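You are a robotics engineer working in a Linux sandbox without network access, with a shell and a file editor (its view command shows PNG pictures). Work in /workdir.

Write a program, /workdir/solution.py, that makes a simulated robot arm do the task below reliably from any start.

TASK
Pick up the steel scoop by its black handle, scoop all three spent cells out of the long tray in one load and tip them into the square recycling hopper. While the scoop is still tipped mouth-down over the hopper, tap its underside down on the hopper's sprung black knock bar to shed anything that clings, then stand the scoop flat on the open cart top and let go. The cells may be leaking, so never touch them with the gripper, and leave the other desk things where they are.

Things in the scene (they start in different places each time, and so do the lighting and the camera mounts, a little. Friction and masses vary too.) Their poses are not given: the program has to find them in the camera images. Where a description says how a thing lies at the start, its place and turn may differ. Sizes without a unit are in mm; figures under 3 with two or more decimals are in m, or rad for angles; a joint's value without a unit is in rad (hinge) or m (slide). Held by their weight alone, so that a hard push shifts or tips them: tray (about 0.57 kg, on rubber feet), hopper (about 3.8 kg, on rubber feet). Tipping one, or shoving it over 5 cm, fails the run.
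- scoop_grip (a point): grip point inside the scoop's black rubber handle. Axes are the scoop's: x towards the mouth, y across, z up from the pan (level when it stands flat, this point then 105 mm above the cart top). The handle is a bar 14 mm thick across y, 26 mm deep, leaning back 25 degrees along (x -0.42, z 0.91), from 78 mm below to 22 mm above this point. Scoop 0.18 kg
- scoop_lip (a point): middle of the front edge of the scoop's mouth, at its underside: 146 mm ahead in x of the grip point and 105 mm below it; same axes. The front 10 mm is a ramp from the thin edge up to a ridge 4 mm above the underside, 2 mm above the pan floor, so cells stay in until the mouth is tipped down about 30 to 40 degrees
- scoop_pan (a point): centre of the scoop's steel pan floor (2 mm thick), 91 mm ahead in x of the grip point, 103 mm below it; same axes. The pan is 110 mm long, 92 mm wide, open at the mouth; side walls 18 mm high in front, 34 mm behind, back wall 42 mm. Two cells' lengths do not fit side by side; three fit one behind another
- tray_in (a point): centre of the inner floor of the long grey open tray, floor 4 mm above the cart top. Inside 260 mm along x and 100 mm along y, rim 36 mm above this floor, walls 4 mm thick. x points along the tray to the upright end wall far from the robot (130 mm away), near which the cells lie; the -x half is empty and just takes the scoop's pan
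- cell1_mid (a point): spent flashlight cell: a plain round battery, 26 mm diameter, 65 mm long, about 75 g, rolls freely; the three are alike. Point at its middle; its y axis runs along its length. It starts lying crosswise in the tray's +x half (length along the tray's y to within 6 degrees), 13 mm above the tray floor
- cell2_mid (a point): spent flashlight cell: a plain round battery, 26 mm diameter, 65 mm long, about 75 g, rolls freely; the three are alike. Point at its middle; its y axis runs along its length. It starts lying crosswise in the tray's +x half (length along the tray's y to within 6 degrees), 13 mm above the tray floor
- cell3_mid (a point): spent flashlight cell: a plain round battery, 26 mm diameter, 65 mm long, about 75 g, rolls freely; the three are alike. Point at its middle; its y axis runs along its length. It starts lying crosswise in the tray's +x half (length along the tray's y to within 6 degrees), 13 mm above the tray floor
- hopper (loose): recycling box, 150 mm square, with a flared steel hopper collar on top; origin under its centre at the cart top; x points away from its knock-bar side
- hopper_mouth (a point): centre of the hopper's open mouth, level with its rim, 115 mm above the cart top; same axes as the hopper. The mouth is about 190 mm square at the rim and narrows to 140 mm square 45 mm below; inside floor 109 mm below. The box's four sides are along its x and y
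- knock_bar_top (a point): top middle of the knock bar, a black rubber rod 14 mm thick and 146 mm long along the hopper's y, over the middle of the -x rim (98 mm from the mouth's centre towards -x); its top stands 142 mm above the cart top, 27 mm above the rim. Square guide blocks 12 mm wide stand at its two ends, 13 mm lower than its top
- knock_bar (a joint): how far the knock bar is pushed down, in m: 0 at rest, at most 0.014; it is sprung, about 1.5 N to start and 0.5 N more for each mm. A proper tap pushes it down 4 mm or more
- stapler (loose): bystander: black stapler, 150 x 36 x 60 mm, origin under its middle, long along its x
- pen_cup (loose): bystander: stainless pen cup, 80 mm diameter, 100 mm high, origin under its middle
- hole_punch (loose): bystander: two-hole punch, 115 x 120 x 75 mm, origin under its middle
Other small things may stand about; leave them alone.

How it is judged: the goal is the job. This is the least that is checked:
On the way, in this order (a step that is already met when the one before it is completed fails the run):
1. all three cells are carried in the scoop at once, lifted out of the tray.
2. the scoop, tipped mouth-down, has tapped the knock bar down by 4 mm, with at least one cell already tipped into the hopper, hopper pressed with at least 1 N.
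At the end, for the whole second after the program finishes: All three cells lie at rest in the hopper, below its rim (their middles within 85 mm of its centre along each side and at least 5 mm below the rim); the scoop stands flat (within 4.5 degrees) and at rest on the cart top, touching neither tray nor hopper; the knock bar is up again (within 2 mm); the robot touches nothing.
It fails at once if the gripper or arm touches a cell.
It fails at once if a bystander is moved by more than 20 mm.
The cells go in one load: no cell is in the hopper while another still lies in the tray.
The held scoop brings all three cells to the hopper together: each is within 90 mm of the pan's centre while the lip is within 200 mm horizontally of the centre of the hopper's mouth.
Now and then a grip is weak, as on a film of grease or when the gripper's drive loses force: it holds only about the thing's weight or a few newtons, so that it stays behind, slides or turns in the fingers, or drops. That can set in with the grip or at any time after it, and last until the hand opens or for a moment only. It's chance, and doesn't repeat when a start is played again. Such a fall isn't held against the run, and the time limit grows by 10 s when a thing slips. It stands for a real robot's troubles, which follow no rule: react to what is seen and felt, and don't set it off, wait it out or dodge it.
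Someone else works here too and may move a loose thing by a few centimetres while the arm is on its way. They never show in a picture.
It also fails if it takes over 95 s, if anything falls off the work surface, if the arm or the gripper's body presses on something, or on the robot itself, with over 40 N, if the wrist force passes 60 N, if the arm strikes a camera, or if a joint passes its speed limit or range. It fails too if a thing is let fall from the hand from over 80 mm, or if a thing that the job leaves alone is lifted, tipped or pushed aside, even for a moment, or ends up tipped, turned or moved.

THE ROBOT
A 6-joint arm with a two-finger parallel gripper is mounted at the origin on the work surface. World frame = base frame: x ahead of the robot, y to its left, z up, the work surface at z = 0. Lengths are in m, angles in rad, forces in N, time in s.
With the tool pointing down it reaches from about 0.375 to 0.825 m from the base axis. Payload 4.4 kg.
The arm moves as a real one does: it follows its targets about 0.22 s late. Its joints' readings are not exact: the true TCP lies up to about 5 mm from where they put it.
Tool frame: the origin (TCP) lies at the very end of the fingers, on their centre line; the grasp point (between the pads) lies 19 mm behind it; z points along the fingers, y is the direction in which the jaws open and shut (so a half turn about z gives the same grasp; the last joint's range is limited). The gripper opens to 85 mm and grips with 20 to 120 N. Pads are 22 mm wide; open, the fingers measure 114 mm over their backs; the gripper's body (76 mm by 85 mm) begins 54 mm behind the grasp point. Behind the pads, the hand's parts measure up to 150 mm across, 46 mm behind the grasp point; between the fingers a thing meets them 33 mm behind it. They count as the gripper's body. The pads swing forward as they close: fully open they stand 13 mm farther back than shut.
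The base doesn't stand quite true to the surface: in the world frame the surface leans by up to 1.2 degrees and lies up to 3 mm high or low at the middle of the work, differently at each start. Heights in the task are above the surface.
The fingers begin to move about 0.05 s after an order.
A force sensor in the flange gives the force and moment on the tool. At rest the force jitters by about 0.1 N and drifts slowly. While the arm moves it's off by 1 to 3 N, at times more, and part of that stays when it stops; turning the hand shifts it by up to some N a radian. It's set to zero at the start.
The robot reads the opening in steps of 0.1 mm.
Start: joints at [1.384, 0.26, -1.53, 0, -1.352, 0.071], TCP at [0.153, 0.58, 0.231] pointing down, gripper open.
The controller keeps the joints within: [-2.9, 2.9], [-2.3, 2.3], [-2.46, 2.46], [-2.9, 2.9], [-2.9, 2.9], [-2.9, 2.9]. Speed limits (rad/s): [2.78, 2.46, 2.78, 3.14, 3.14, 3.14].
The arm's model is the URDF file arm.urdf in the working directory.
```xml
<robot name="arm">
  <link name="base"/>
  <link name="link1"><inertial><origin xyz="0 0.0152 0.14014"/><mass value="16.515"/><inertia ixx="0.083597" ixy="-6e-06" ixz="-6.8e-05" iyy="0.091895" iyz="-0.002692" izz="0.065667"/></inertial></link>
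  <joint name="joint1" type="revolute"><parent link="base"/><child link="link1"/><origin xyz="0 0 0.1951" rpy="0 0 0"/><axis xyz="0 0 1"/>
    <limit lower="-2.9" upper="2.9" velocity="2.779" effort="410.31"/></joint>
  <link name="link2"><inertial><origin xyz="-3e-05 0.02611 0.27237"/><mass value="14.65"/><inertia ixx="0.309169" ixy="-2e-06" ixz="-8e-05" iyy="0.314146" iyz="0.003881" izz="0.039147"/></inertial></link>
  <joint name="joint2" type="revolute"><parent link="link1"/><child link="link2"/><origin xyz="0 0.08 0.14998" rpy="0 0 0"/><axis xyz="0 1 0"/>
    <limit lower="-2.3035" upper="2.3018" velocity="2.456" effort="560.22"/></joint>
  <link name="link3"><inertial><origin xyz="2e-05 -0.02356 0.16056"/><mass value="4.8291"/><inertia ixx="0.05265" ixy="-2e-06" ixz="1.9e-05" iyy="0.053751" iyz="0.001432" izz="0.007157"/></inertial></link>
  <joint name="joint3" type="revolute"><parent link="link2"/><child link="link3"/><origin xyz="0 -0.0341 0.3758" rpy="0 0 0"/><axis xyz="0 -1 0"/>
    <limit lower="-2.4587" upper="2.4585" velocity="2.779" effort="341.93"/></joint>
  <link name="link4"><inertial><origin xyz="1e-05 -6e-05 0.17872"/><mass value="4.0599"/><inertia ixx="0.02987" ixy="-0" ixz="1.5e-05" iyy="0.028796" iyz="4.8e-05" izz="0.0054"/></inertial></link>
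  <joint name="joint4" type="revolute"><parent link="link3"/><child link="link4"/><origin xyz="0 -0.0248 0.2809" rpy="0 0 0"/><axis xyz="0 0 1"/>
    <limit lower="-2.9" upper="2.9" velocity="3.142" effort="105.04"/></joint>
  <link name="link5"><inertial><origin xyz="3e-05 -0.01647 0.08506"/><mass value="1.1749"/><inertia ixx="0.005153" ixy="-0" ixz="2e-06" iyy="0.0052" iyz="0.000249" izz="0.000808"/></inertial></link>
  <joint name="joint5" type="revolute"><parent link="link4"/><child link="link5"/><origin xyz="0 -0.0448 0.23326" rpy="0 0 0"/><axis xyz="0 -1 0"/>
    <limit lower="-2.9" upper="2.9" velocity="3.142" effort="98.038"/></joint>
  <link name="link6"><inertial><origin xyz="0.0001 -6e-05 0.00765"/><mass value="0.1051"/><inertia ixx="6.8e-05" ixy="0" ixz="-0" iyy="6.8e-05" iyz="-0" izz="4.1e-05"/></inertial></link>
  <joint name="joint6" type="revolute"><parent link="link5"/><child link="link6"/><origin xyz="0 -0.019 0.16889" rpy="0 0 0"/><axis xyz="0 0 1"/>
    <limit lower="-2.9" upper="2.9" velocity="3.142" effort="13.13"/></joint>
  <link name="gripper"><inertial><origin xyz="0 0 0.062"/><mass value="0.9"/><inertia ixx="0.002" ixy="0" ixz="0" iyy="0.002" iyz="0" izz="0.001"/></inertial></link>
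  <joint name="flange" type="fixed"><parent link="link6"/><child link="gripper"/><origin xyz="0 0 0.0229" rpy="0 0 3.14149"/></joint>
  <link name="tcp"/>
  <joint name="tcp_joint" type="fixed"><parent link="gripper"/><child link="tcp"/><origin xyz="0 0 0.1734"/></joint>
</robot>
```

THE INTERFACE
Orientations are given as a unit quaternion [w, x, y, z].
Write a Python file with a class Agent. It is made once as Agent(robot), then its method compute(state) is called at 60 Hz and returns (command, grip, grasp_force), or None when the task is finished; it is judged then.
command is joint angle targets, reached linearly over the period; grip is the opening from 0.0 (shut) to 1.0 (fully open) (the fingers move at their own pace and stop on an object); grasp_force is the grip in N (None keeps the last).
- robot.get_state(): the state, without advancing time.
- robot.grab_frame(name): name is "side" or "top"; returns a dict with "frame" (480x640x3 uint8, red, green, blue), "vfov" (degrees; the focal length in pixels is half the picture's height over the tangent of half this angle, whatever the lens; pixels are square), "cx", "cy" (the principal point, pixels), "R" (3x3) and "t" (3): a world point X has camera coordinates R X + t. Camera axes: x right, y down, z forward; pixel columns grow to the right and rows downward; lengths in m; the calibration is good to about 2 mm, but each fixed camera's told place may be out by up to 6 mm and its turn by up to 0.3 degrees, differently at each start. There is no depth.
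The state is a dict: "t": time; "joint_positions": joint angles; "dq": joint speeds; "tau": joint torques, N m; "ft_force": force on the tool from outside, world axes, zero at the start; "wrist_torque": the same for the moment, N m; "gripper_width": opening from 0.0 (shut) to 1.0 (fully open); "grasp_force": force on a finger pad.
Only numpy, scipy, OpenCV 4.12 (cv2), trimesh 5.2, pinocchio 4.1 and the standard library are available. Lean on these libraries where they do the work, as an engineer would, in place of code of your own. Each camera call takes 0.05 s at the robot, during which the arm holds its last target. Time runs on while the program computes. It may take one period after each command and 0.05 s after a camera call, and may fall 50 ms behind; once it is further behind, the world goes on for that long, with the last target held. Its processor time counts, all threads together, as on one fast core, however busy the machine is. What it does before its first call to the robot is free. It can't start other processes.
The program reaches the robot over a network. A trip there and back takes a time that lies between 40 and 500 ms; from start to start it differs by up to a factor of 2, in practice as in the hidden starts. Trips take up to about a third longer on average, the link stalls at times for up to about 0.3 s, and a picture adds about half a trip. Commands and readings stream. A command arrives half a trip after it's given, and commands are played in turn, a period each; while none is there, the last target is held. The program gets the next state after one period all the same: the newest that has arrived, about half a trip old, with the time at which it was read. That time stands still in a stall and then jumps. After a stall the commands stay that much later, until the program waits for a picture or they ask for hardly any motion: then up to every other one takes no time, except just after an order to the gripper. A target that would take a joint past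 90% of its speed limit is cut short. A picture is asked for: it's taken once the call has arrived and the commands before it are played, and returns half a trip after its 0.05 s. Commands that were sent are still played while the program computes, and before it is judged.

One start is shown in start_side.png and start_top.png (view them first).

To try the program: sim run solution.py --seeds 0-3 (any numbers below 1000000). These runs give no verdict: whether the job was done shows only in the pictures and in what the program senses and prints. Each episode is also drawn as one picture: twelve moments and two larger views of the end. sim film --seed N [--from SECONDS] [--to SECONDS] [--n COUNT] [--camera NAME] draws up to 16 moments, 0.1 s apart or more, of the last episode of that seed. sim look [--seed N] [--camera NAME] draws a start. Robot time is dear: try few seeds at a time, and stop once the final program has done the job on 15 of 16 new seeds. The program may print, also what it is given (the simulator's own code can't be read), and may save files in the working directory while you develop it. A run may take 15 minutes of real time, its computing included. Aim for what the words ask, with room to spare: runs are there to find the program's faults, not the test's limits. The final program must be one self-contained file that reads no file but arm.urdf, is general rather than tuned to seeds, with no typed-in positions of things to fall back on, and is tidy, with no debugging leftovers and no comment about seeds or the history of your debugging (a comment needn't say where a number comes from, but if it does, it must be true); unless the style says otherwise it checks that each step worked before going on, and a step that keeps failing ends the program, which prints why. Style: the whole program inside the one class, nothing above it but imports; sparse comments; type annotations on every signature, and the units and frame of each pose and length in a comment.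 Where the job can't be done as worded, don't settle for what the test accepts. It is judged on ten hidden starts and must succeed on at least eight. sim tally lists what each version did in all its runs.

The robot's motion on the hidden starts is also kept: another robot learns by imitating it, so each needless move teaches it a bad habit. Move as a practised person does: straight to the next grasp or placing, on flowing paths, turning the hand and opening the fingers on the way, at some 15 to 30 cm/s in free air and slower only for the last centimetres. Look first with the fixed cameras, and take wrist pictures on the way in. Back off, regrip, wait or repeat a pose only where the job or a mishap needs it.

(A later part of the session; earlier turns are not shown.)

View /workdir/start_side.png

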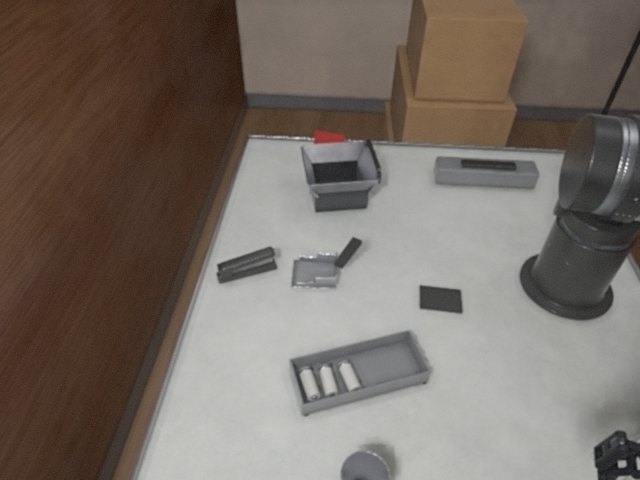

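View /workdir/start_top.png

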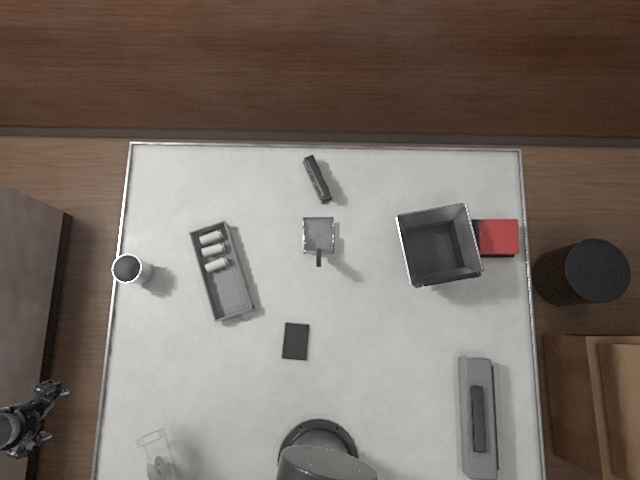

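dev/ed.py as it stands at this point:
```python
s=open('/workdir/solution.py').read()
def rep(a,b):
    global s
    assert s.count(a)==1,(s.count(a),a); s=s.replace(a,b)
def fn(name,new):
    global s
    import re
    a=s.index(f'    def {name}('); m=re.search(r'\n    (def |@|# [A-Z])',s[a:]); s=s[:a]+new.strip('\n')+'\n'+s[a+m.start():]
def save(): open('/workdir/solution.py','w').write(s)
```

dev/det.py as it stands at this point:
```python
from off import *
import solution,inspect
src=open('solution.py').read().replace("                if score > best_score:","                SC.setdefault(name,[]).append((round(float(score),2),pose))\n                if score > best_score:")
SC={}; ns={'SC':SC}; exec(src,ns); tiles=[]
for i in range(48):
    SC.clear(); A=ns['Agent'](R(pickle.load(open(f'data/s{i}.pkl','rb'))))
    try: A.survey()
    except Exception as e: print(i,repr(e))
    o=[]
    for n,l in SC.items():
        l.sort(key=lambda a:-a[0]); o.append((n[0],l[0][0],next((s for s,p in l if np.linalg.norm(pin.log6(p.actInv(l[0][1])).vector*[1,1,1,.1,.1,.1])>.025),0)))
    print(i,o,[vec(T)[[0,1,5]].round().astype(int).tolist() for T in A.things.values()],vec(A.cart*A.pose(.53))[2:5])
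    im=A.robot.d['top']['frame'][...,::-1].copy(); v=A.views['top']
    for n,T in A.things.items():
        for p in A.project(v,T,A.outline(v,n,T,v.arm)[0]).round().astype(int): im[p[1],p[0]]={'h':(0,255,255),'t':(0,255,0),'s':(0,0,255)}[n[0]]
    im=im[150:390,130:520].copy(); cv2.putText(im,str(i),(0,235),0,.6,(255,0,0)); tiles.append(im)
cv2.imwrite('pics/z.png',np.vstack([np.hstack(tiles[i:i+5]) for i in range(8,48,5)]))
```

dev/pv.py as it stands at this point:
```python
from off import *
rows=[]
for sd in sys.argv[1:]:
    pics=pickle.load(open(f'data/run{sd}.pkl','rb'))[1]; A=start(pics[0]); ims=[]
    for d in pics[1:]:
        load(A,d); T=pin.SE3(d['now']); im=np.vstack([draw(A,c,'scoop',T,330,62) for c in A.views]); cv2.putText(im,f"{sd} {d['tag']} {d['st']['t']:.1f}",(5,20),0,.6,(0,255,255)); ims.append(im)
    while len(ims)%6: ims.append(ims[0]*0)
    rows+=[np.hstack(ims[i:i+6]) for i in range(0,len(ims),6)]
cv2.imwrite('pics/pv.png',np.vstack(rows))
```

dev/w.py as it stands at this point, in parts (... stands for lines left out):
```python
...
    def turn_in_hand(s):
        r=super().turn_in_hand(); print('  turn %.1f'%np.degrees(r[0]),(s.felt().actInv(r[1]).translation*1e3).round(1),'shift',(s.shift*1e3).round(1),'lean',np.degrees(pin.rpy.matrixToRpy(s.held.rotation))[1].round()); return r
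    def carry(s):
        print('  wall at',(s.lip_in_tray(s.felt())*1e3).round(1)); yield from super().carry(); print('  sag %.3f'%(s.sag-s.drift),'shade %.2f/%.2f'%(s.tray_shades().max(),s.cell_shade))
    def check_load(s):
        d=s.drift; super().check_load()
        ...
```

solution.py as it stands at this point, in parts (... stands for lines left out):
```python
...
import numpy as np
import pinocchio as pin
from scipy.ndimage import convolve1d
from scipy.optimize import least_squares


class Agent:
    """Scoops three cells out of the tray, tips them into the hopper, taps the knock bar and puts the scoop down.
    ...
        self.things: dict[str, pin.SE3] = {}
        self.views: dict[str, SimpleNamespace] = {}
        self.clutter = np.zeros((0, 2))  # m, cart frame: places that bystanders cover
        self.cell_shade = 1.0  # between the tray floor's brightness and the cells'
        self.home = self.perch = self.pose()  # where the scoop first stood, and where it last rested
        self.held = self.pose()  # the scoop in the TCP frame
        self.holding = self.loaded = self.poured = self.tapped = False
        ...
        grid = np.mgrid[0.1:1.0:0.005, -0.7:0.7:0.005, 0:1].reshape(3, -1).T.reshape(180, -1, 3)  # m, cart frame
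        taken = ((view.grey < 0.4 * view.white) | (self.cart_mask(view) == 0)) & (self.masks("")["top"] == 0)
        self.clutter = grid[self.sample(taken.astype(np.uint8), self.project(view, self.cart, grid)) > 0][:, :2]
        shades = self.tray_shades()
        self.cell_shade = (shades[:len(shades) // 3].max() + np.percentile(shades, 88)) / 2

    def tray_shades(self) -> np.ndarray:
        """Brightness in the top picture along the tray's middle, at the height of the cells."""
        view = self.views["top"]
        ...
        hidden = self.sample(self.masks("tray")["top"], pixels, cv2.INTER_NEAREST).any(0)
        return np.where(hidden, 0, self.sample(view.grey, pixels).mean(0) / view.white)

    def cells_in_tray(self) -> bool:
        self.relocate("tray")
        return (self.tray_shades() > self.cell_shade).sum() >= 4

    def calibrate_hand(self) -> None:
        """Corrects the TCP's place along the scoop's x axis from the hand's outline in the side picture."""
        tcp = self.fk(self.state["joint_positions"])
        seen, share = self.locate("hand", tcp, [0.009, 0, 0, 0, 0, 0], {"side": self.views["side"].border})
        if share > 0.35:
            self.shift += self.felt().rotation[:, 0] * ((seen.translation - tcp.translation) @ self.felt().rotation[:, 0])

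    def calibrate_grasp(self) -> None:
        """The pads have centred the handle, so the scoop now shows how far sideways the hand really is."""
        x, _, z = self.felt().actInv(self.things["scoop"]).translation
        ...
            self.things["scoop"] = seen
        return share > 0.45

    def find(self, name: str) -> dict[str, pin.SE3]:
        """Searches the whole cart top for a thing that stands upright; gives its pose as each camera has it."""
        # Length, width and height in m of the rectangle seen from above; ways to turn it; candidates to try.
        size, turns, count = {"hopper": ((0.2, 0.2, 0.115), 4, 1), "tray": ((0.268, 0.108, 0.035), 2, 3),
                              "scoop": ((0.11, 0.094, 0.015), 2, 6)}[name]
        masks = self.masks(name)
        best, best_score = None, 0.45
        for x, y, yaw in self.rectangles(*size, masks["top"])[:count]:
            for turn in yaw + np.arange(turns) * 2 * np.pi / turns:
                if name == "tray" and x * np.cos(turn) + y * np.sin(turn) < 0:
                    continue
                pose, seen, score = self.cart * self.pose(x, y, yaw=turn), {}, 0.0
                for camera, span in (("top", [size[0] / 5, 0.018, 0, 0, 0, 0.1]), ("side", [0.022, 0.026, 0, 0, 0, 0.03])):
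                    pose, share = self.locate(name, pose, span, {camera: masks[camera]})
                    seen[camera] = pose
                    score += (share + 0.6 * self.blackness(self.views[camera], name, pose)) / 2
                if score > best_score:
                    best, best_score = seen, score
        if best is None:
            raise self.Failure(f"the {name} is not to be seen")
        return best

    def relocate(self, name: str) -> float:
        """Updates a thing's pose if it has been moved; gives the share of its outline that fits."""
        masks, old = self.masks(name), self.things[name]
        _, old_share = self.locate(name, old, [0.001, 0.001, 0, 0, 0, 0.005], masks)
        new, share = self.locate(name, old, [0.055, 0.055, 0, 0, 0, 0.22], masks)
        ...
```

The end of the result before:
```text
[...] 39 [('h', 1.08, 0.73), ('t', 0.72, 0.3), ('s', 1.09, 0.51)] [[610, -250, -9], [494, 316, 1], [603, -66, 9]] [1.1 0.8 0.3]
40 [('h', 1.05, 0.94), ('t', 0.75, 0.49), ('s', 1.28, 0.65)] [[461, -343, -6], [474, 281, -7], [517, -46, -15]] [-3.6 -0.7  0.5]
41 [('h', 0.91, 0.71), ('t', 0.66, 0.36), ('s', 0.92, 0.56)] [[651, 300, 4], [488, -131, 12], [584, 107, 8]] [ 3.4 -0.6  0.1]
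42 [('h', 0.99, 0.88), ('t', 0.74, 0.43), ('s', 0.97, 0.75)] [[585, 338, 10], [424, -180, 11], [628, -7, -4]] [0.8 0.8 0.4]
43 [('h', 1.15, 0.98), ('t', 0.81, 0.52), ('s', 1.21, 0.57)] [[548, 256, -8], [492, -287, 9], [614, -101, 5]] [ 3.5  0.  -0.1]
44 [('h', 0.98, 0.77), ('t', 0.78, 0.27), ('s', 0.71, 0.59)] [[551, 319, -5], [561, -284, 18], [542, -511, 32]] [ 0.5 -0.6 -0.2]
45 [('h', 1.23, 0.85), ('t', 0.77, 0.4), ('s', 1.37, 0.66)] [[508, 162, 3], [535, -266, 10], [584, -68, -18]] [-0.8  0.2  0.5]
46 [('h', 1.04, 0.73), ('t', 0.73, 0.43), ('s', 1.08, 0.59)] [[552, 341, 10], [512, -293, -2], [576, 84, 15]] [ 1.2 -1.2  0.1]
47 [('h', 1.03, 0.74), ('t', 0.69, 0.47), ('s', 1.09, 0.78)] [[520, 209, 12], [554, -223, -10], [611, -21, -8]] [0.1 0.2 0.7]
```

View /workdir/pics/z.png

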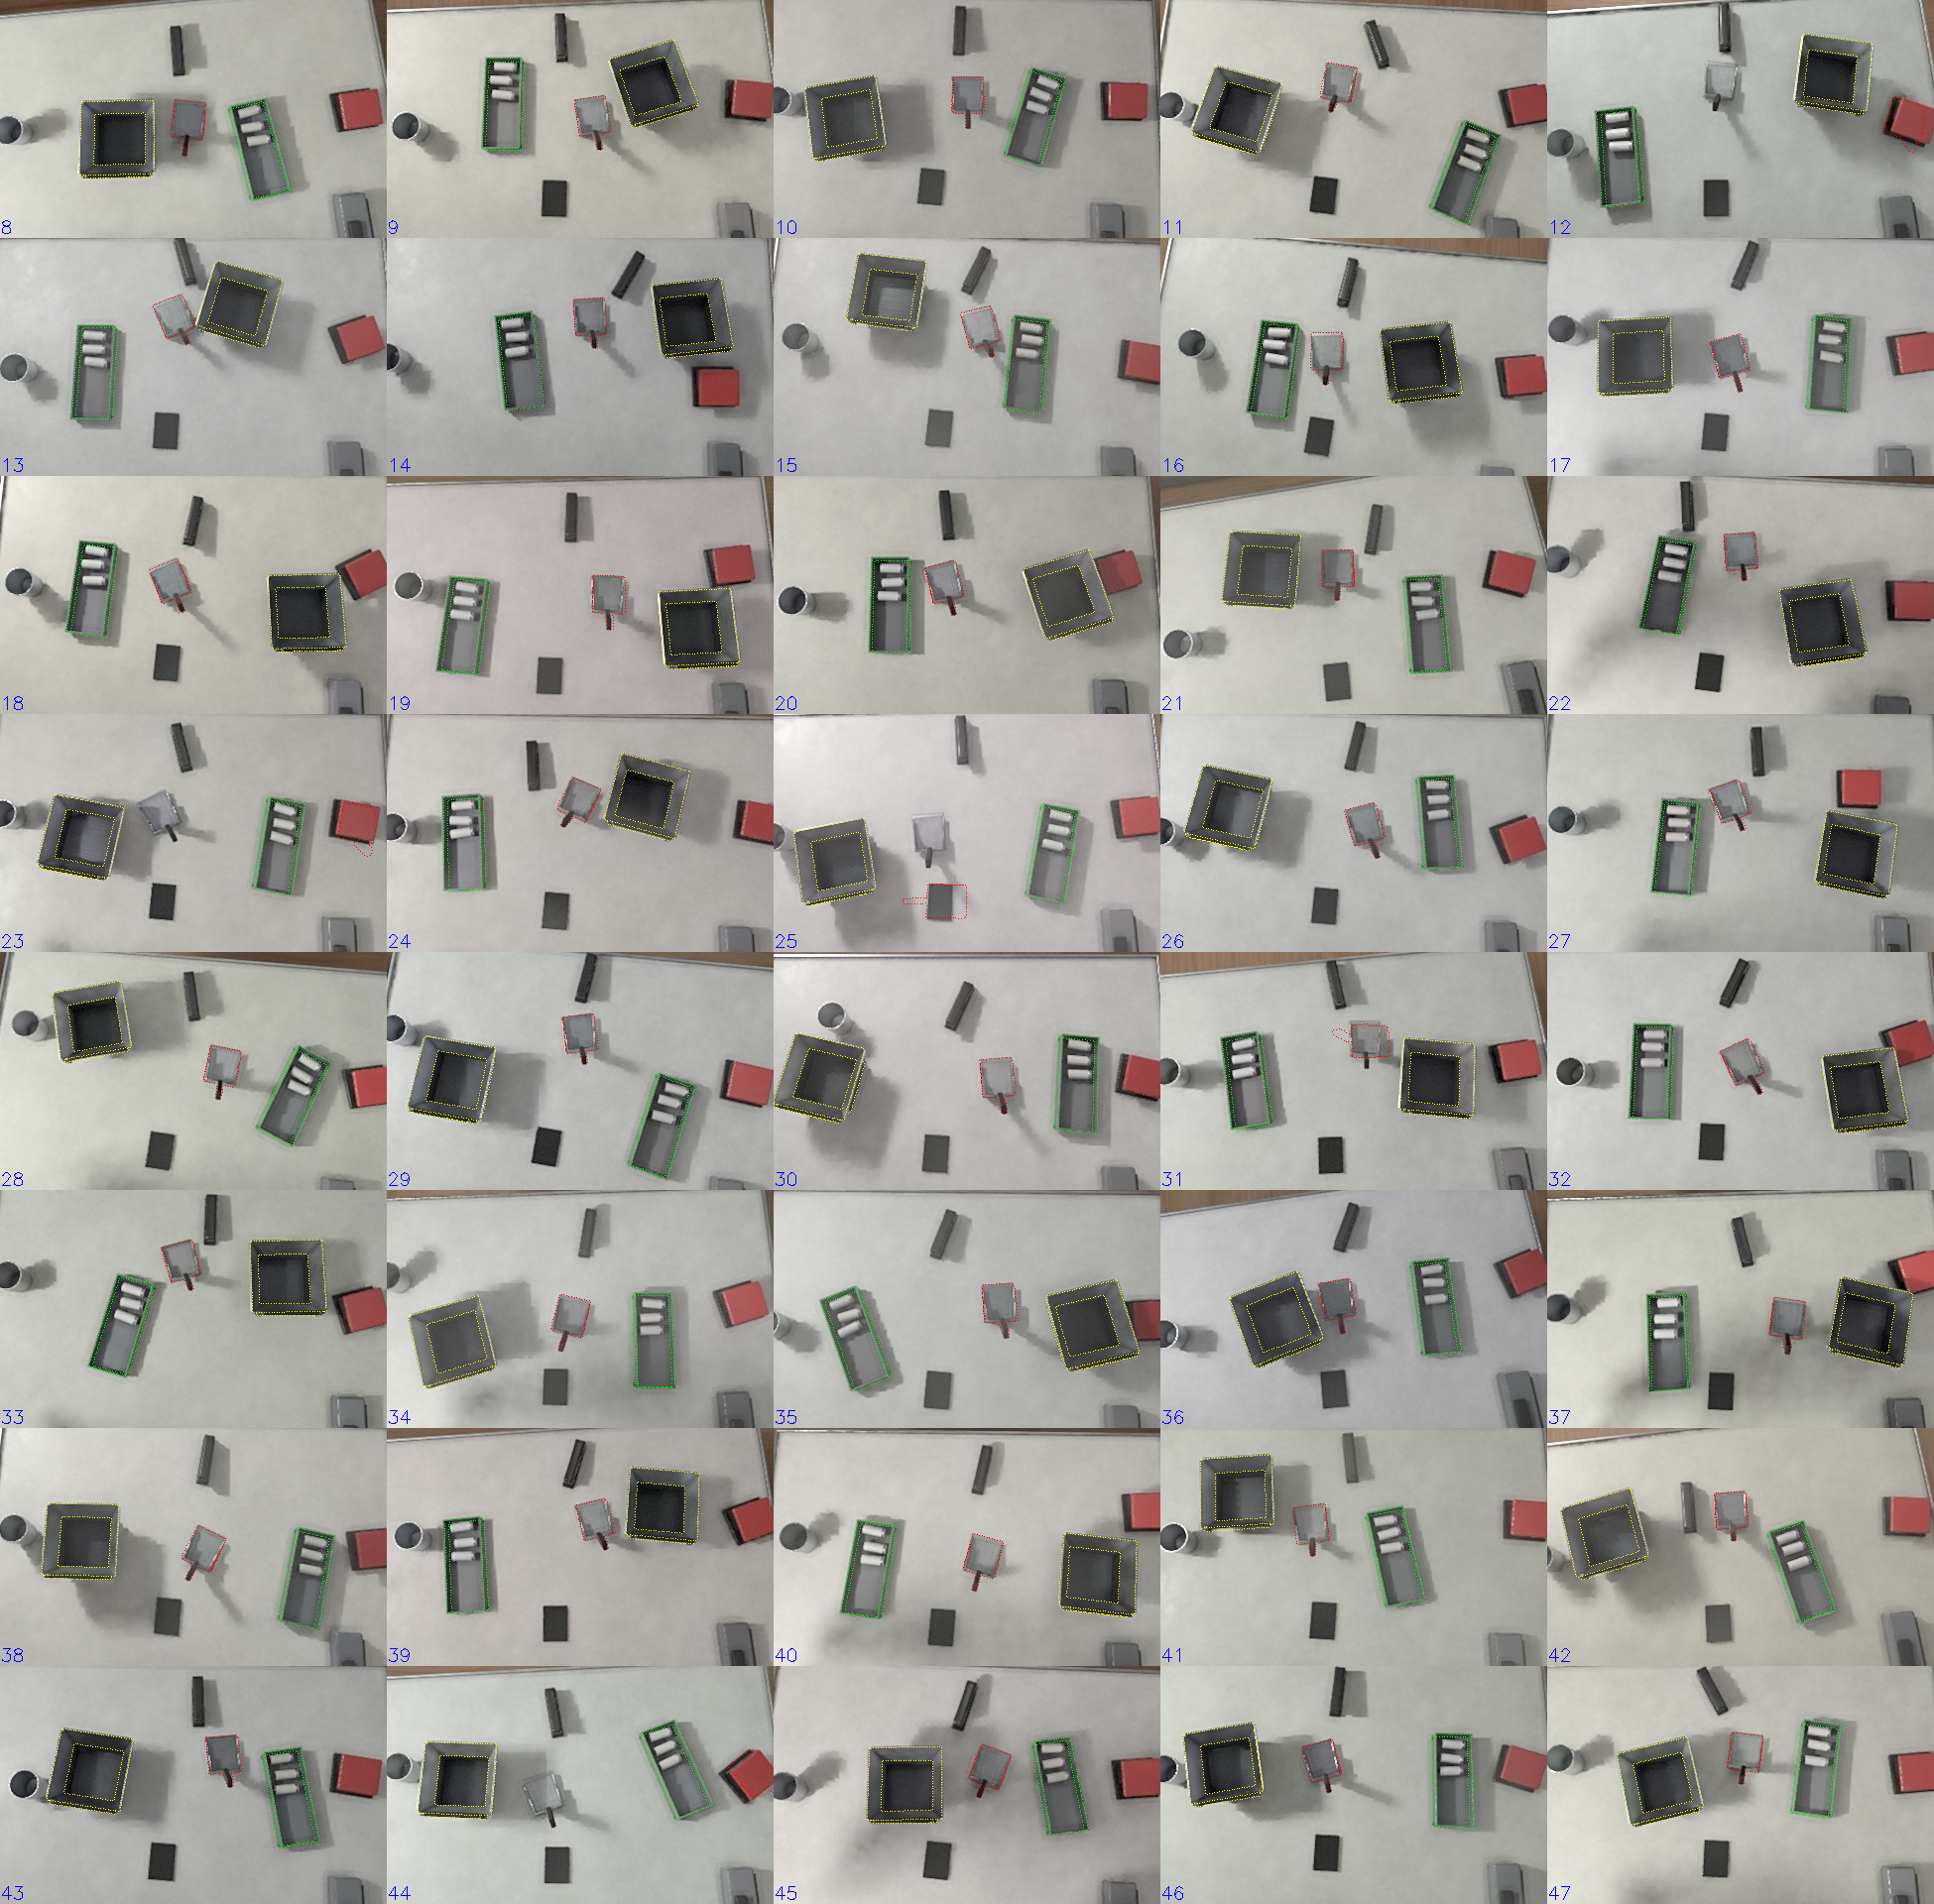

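```bash
cd /workdir/dev; python3 - <<'E'
from ed import *
import ed
fn('find','''
    def find(self, name: str) -> dict[str, pin.SE3]:
        """Searches the whole cart top for a thing that stands upright; gives its pose as each camera has it."""
        # In m: length, width and height of the dark rectangle that shows from above, and how far the origin lies
        # ahead of it. Then the search span (m, m, rad), the candidates to try and the least score.
        size, ahead, (dx, dy, dyaw), count, best_score = {
            "hopper": ((0.2, 0.2, 0.115), 0.0, (0.03, 0.03, 0.1), 1, 0.7),
            "tray": ((0.268, 0.108, 0.035), 0.0, (0.055, 0.018, 0.1), 3, 0.52),
            "scoop": ((0.056, 0.016, 0.095), 0.085, (0.02, 0.03, 0.27), 5, 0.8)}[name]
        masks, best, turns = self.masks(name), None, 4 if size[0] == size[1] else 2
        for x, y, yaw in self.rectangles(*size, masks["top"])[:count]:
            for turn in yaw + np.arange(turns) * 2 * np.pi / turns:
                if name == "tray" and x * np.cos(turn) + y * np.sin(turn) < 0:
                    continue
                pose, seen, score = self.cart * self.pose(x, y, yaw=turn) * self.pose(ahead), {}, 0.0
                for camera, span in (("top", [dx, dy, 0, 0, 0, dyaw]), ("side", [0.022, 0.026, 0, 0, 0, 0.03])):
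                    pose, share = self.locate(name, pose, span, {camera: masks[camera]})
                    seen[camera] = pose
                    score += (share + 0.6 * self.blackness(self.views[camera], name, pose)) / 2
                if score > best_score:
                    best, best_score = seen, score
        if best is None:
            raise self.Failure(f"no upright {name} is to be seen")
        return best
''')
rep("""        shades = self.tray_shades()
        self.cell_shade = (shades[:len(shades) // 3].max() + np.percentile(shades, 88)) / 2
""","")
rep("        self.cell_shade = 1.0  # between the tray floor's brightness and the cells'\n","")
a=ed.s.index("    def tray_shades("); b=ed.s.index("    def calibrate_hand(")
ed.s=ed.s[:a]+'''    def cells_in_tray(self) -> bool:
        """Whether the top picture has a cell's bright band anywhere along the tray's middle."""
        self.relocate("tray")
        view, strip = self.views["top"], np.mgrid[-0.123:0.124:0.003, -0.008:0.009:0.004, 0.02:1].T[0]  # m, tray frame
        pixels = self.project(view, self.things["tray"], strip)
        shades = self.sample(view.grey, pixels).mean(0)[~self.sample(self.masks("tray")["top"], pixels).any(0)]
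        if len(shades) < 10:
            return False
        shades = np.pad(shades, 1, "median") / view.white
        return len(find_peaks(shades, height=0.65, prominence=0.2, width=(3, 30))[0]) > 0

'''+ed.s[b:]
rep("from scipy.optimize import least_squares\n","from scipy.optimize import least_squares\nfrom scipy.signal import find_peaks\n")
save()
for f in ('w.py','probe.py'):
    t=open(f).read().replace("; print('  sag %.3f'%(s.sag-s.drift),'shade %.2f/%.2f'%(s.tray_shades().max(),s.cell_shade))",""); open(f,'w').write(t)
E
cd ..; python3 dev/det.py | cut -c1-130; python3 dev/plot.py data/run8.pkl 8 40; python3 dev/plot.py data/run10.pkl 5 40 pics/plot2.png; python3 dev/pv.py 8 9 10
```

View /workdir/pics/plot.png

View /workdir/pics/plot2.png

```text
0 [('h', 1.13, 0.9), ('t', 0.73, 0.44), ('s', 1.16, 0.55)] [[560, 338, 8], [430, -296, -31], [514, 102, 4]] [-1.4  0.6  0.6]
1 [('h', 1.16, 0.92), ('t', 0.78, 0.44), ('s', 1.2, 0.55)] [[610, -177, -3], [471, 322, 19], [552, 59, 8]] [-3.5  0.3  0.4]
2 [('h', 1.16, 0.92), ('t', 0.73, 0.41), ('s', 1.27, 0.44)] [[610, 250, -15], [453, -348, -33], [612, -17, -8]] [0.8 0.4 0.5]
3 [('h', 1.03, 0.82), ('t', 0.71, 0.38), ('s', 1.19, 0.63)] [[540, -332, -12], [479, 259, 5], [571, -29, -2]] [ 1.8  0.3 -0.4]
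4 [('h', 1.07, 0.81), ('t', 0.76, 0.49), ('s', 1.12, 0.43)] [[620, 136, -12], [520, -282, -10], [562, -79, -19]] [-2.4  0.4  0.7]
5 [('h', 1.12, 0.86), ('t', 0.76, 0.45), ('s', 1.18, 0.69)] [[646, -219, -16], [500, 350, 2], [505, 96, 14]] [-3.1  1.   0.4]
6 [('h', 1.11, 0.83), ('t', 0.79, 0.47), ('s', 1.32, 0.45)] [[521, 324, -6], [416, -208, 0], [622, 74, 2]] [-3.1  0.2  0.4]
7 [('h', 1.17, 0.85), ('t', 0.73, 0.44), ('s', 1.2, 0.47)] [[501, -200, 11], [552, 267, -2], [573, 62, -22]] [ 1.   1.2 -0.3]
8 [('h', 1.06, 0.71), ('t', 0.74, 0.46), ('s', 1.16, 0.44)] [[487, 187, -4], [424, -195, 7], [528, -6, -12]] [-0.9  0.2  0.3]
9 [('h', 1.21, 0.85), ('t', 0.69, 0.39), ('s', 1.05, 0.5)] [[610, -212, 15], [587, 212, -2], [542, -47, 6]] [-3.  -0.1  0.8]
10 [('h', 0.96, 0.77), ('t', 0.66, 0.47), ('s', 1.0, 0.37)] [[494, 303, 12], [520, -223, -16], [582, -27, 1]] [-2.3  0.2  0.9]
11 [('h', 1.01, 0.76), ('t', 0.79, 0.34), ('s', 1.07, 0.48)] [[526, 314, -13], [399, -325, -20], [640, 49, -6]] [ 0.8 -0.3 -0.3]
12 [('h', 0.95, 0.82), ('t', 0.64, 0.32), ('s', 1.06, 0.59)] [[619, -277, -12], [445, 333, 3], [647, 31, -11]] [-0.8 -0.5 -0.6]
13 [('h', 1.07, 0.78), ('t', 0.77, 0.32), ('s', 1.11, 0.45)] [[656, -136, -18], [480, 276, -2], [644, 49, 22]] [-2.3  0.3  1.4]
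14 [('h', 1.2, 1.11), ('t', 0.68, 0.27), ('s', 1.22, 0.7)] [[614, -320, 8], [494, 150, 9], [630, -51, 5]] [ 1.2 -0.3  0.2]
15 [('h', 1.1, 0.9), ('t', 0.68, 0.44), ('s', 1.07, 0.42)] [[679, 227, -5], [500, -173, -5], [608, -35, 17]] [-0.6  0.1 -0.1]
16 [('h', 1.25, 0.93), ('t', 0.68, 0.32), ('s', 1.17, 0.52)] [[534, -186, 12], [488, 218, -1], [555, 71, 7]] [-1.4 -0.4  0.1]
17 [('h', 1.02, 0.75), ('t', 0.8, 0.4), ('s', 1.09, 0.38)] [[510, 280, 4], [508, -253, -5], [526, 31, 16]] [-0.9  0.9  0.2]
18 [('h', 1.18, 0.96), ('t', 0.69, 0.27), ('s', 1.21, 0.53)] [[456, -303, 2], [518, 290, -4], [547, 66, 24]] [-1.7  0.2 -0.4]
19 [('h', 1.12, 0.84), ('t', 0.75, 0.45), ('s', 1.15, 0.46)] [[430, -326, 1], [457, 311, -6], [536, -104, -4]] [ 0.7  0.7 -0.3]
20 [('h', 1.0, 0.87), ('t', 0.71, 0.43), ('s', 1.15, 0.44)] [[508, -296, 17], [488, 190, 1], [556, 36, 15]] [ 2.6 -0.4 -0.3]
21 [('h', 1.0, 0.87), ('t', 0.83, 0.43), ('s', 1.11, 0.49)] [[642, 218, -13], [428, -203, -7], [630, 16, -9]] [-0.6  0.2  0.6]
22 [('h', 1.21, 0.78), ('t', 0.67, 0.39), ('s', 1.3, 0.48)] [[458, -216, 12], [544, 203, -6], [660, 4, 8]] [-0.9  0.3  0.5]
23 [('h', 1.08, 0.79), ('t', 0.8, 0.47), ('s', 1.02, 0.43)] [[482, 285, -10], [477, -269, -10], [571, 83, 28]] [-2.  -0.3 -0.4]
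24 [('h', 1.02, 0.86), ('t', 0.77, 0.45), ('s', 1.27, 0.63)] [[619, -174, -14], [495, 335, 5], [630, 8, -24]] [0.2 0.9 0.4]
25 [('h', 1.05, 0.8), ('t', 0.7, 0.34), ('s', 0.92, 0.47)] [[431, 344, 10], [443, -259, -13], [513, 98, 3]] [-4.5 -0.   1. ]
26 [('h', 1.08, 0.94), ('t', 0.78, 0.31), ('s', 1.13, 0.5)] [[573, 331, -11], [556, -257, 4], [547, -41, 16]] [-2.2 -0.4  0.5]
27 [('h', 1.11, 0.81), ('t', 0.65, 0.45), ('s', 0.97, 0.42)] [[446, -309, -10], [458, 183, -4], [602, 31, 20]] [-0.2  0.9 -0.2]
28 [('h', 1.1, 0.92), ('t', 0.71, 0.39), ('s', 1.21, 0.62)] [[643, 288, 16], [496, -298, -23], [567, -87, -7]] [3.6 0.6 0.3]
29 [('h', 1.08, 0.76), ('t', 0.81, 0.5), ('s', 1.05, 0.34)] [[464, 328, -4], [402, -243, -14], [642, 10, 12]] [-1.4 -1.1  0.3]
30 [('h', 1.13, 0.86), ('t', 0.77, 0.51), ('s', 1.17, 0.64)] [[509, 370, -13], [504, -326, -5], [523, -103, 4]] [ 0.8 -0.9 -0.3]
31 [('h', 1.12, 0.89), ('t', 0.71, 0.37), ('s', 1.17, 0.47)] [[485, -238, -11], [542, 290, 4], [633, -70, -6]] [ 1.3  0.7 -0.2]
32 [('h', 1.17, 0.92), ('t', 0.74, 0.32), ('s', 1.19, 0.47)] [[442, -333, 6], [512, 238, -2], [535, -19, 23]] [ 1.9  0.3 -0.6]
33 [('h', 1.07, 0.78), ('t', 0.71, 0.37), ('s', 1.12, 0.64)] [[591, -249, 2], [459, 197, -14], [651, 35, 16]] [-3.   0.2  0.7]
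34 [('h', 0.97, 0.75), ('t', 0.75, 0.5), ('s', 1.17, 0.39)] [[444, 333, 14], [430, -215, -2], [510, 17, -16]] [-0.7 -0.4 -0. ]
35 [('h', 1.11, 0.95), ('t', 0.63, 0.26), ('s', 1.04, 0.38)] [[487, -328, 14], [445, 304, 23], [555, -97, 4]] [3.4 1.  0.3]
36 [('h', 1.08, 0.73), ('t', 0.78, 0.34), ('s', 0.98, 0.32)] [[520, 189, 13], [494, -252, -3], [562, 22, 0]] [-1.4  0.4  0.8]
37 [('h', 1.14, 1.04), ('t', 0.72, 0.51), ('s', 1.3, 0.56)] [[480, -331, -15], [452, 216, 2], [509, -125, -10]] [-1.6 -0.8  0.5]
38 [('h', 1.16, 0.92), ('t', 0.77, 0.39), ('s', 1.08, 0.47)] [[507, 300, 0], [425, -323, -12], [504, -32, -26]] [ 2.2 -0.5 -0.2]
39 [('h', 1.08, 0.73), ('t', 0.72, 0.3), ('s', 1.07, 0.56)] [[610, -250, -9], [494, 316, 2], [604, -66, 9]] [1.1 0.8 0.2]
40 [('h', 1.05, 0.94), ('t', 0.75, 0.49), ('s', 1.27, 0.62)] [[461, -343, -6], [474, 281, -7], [517, -46, -15]] [-3.6 -0.7  0.5]
41 [('h', 0.91, 0.71), ('t', 0.66, 0.36), ('s', 0.83, 0.33)] [[651, 300, 4], [488, -131, 12], [584, 106, 7]] [ 3.2 -0.5  0.1]
42 [('h', 0.99, 0.88), ('t', 0.74, 0.43), ('s', 0.98, 0.46)] [[585, 338, 10], [424, -180, 11], [628, -7, -4]] [0.8 0.8 0.4]
43 [('h', 1.15, 0.98), ('t', 0.81, 0.52), ('s', 1.21, 0.54)] [[548, 256, -8], [492, -287, 9], [614, -101, 5]] [ 3.5  0.  -0.1]
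44 [('h', 0.98, 0.77), ('t', 0.78, 0.27), ('s', 0.86, 0.55)] [[551, 318, -5], [560, -283, 18], [518, 88, 7]] [ 2.3 -0.7 -0.3]
45 [('h', 1.23, 0.85), ('t', 0.77, 0.4), ('s', 1.37, 0.6)] [[508, 162, 3], [535, -266, 10], [584, -68, -18]] [-0.8  0.2  0.5]
46 [('h', 1.04, 0.73), ('t', 0.73, 0.43), ('s', 1.08, 0.5)] [[552, 341, 10], [512, -293, -2], [576, 84, 15]] [ 1.3 -1.2  0.1]
47 [('h', 1.03, 0.74), ('t', 0.69, 0.47), ('s', 1.1, 0.44)] [[520, 209, 12], [554, -223, -10], [611, -21, -8]] [0.2 0.2 0.7]
```

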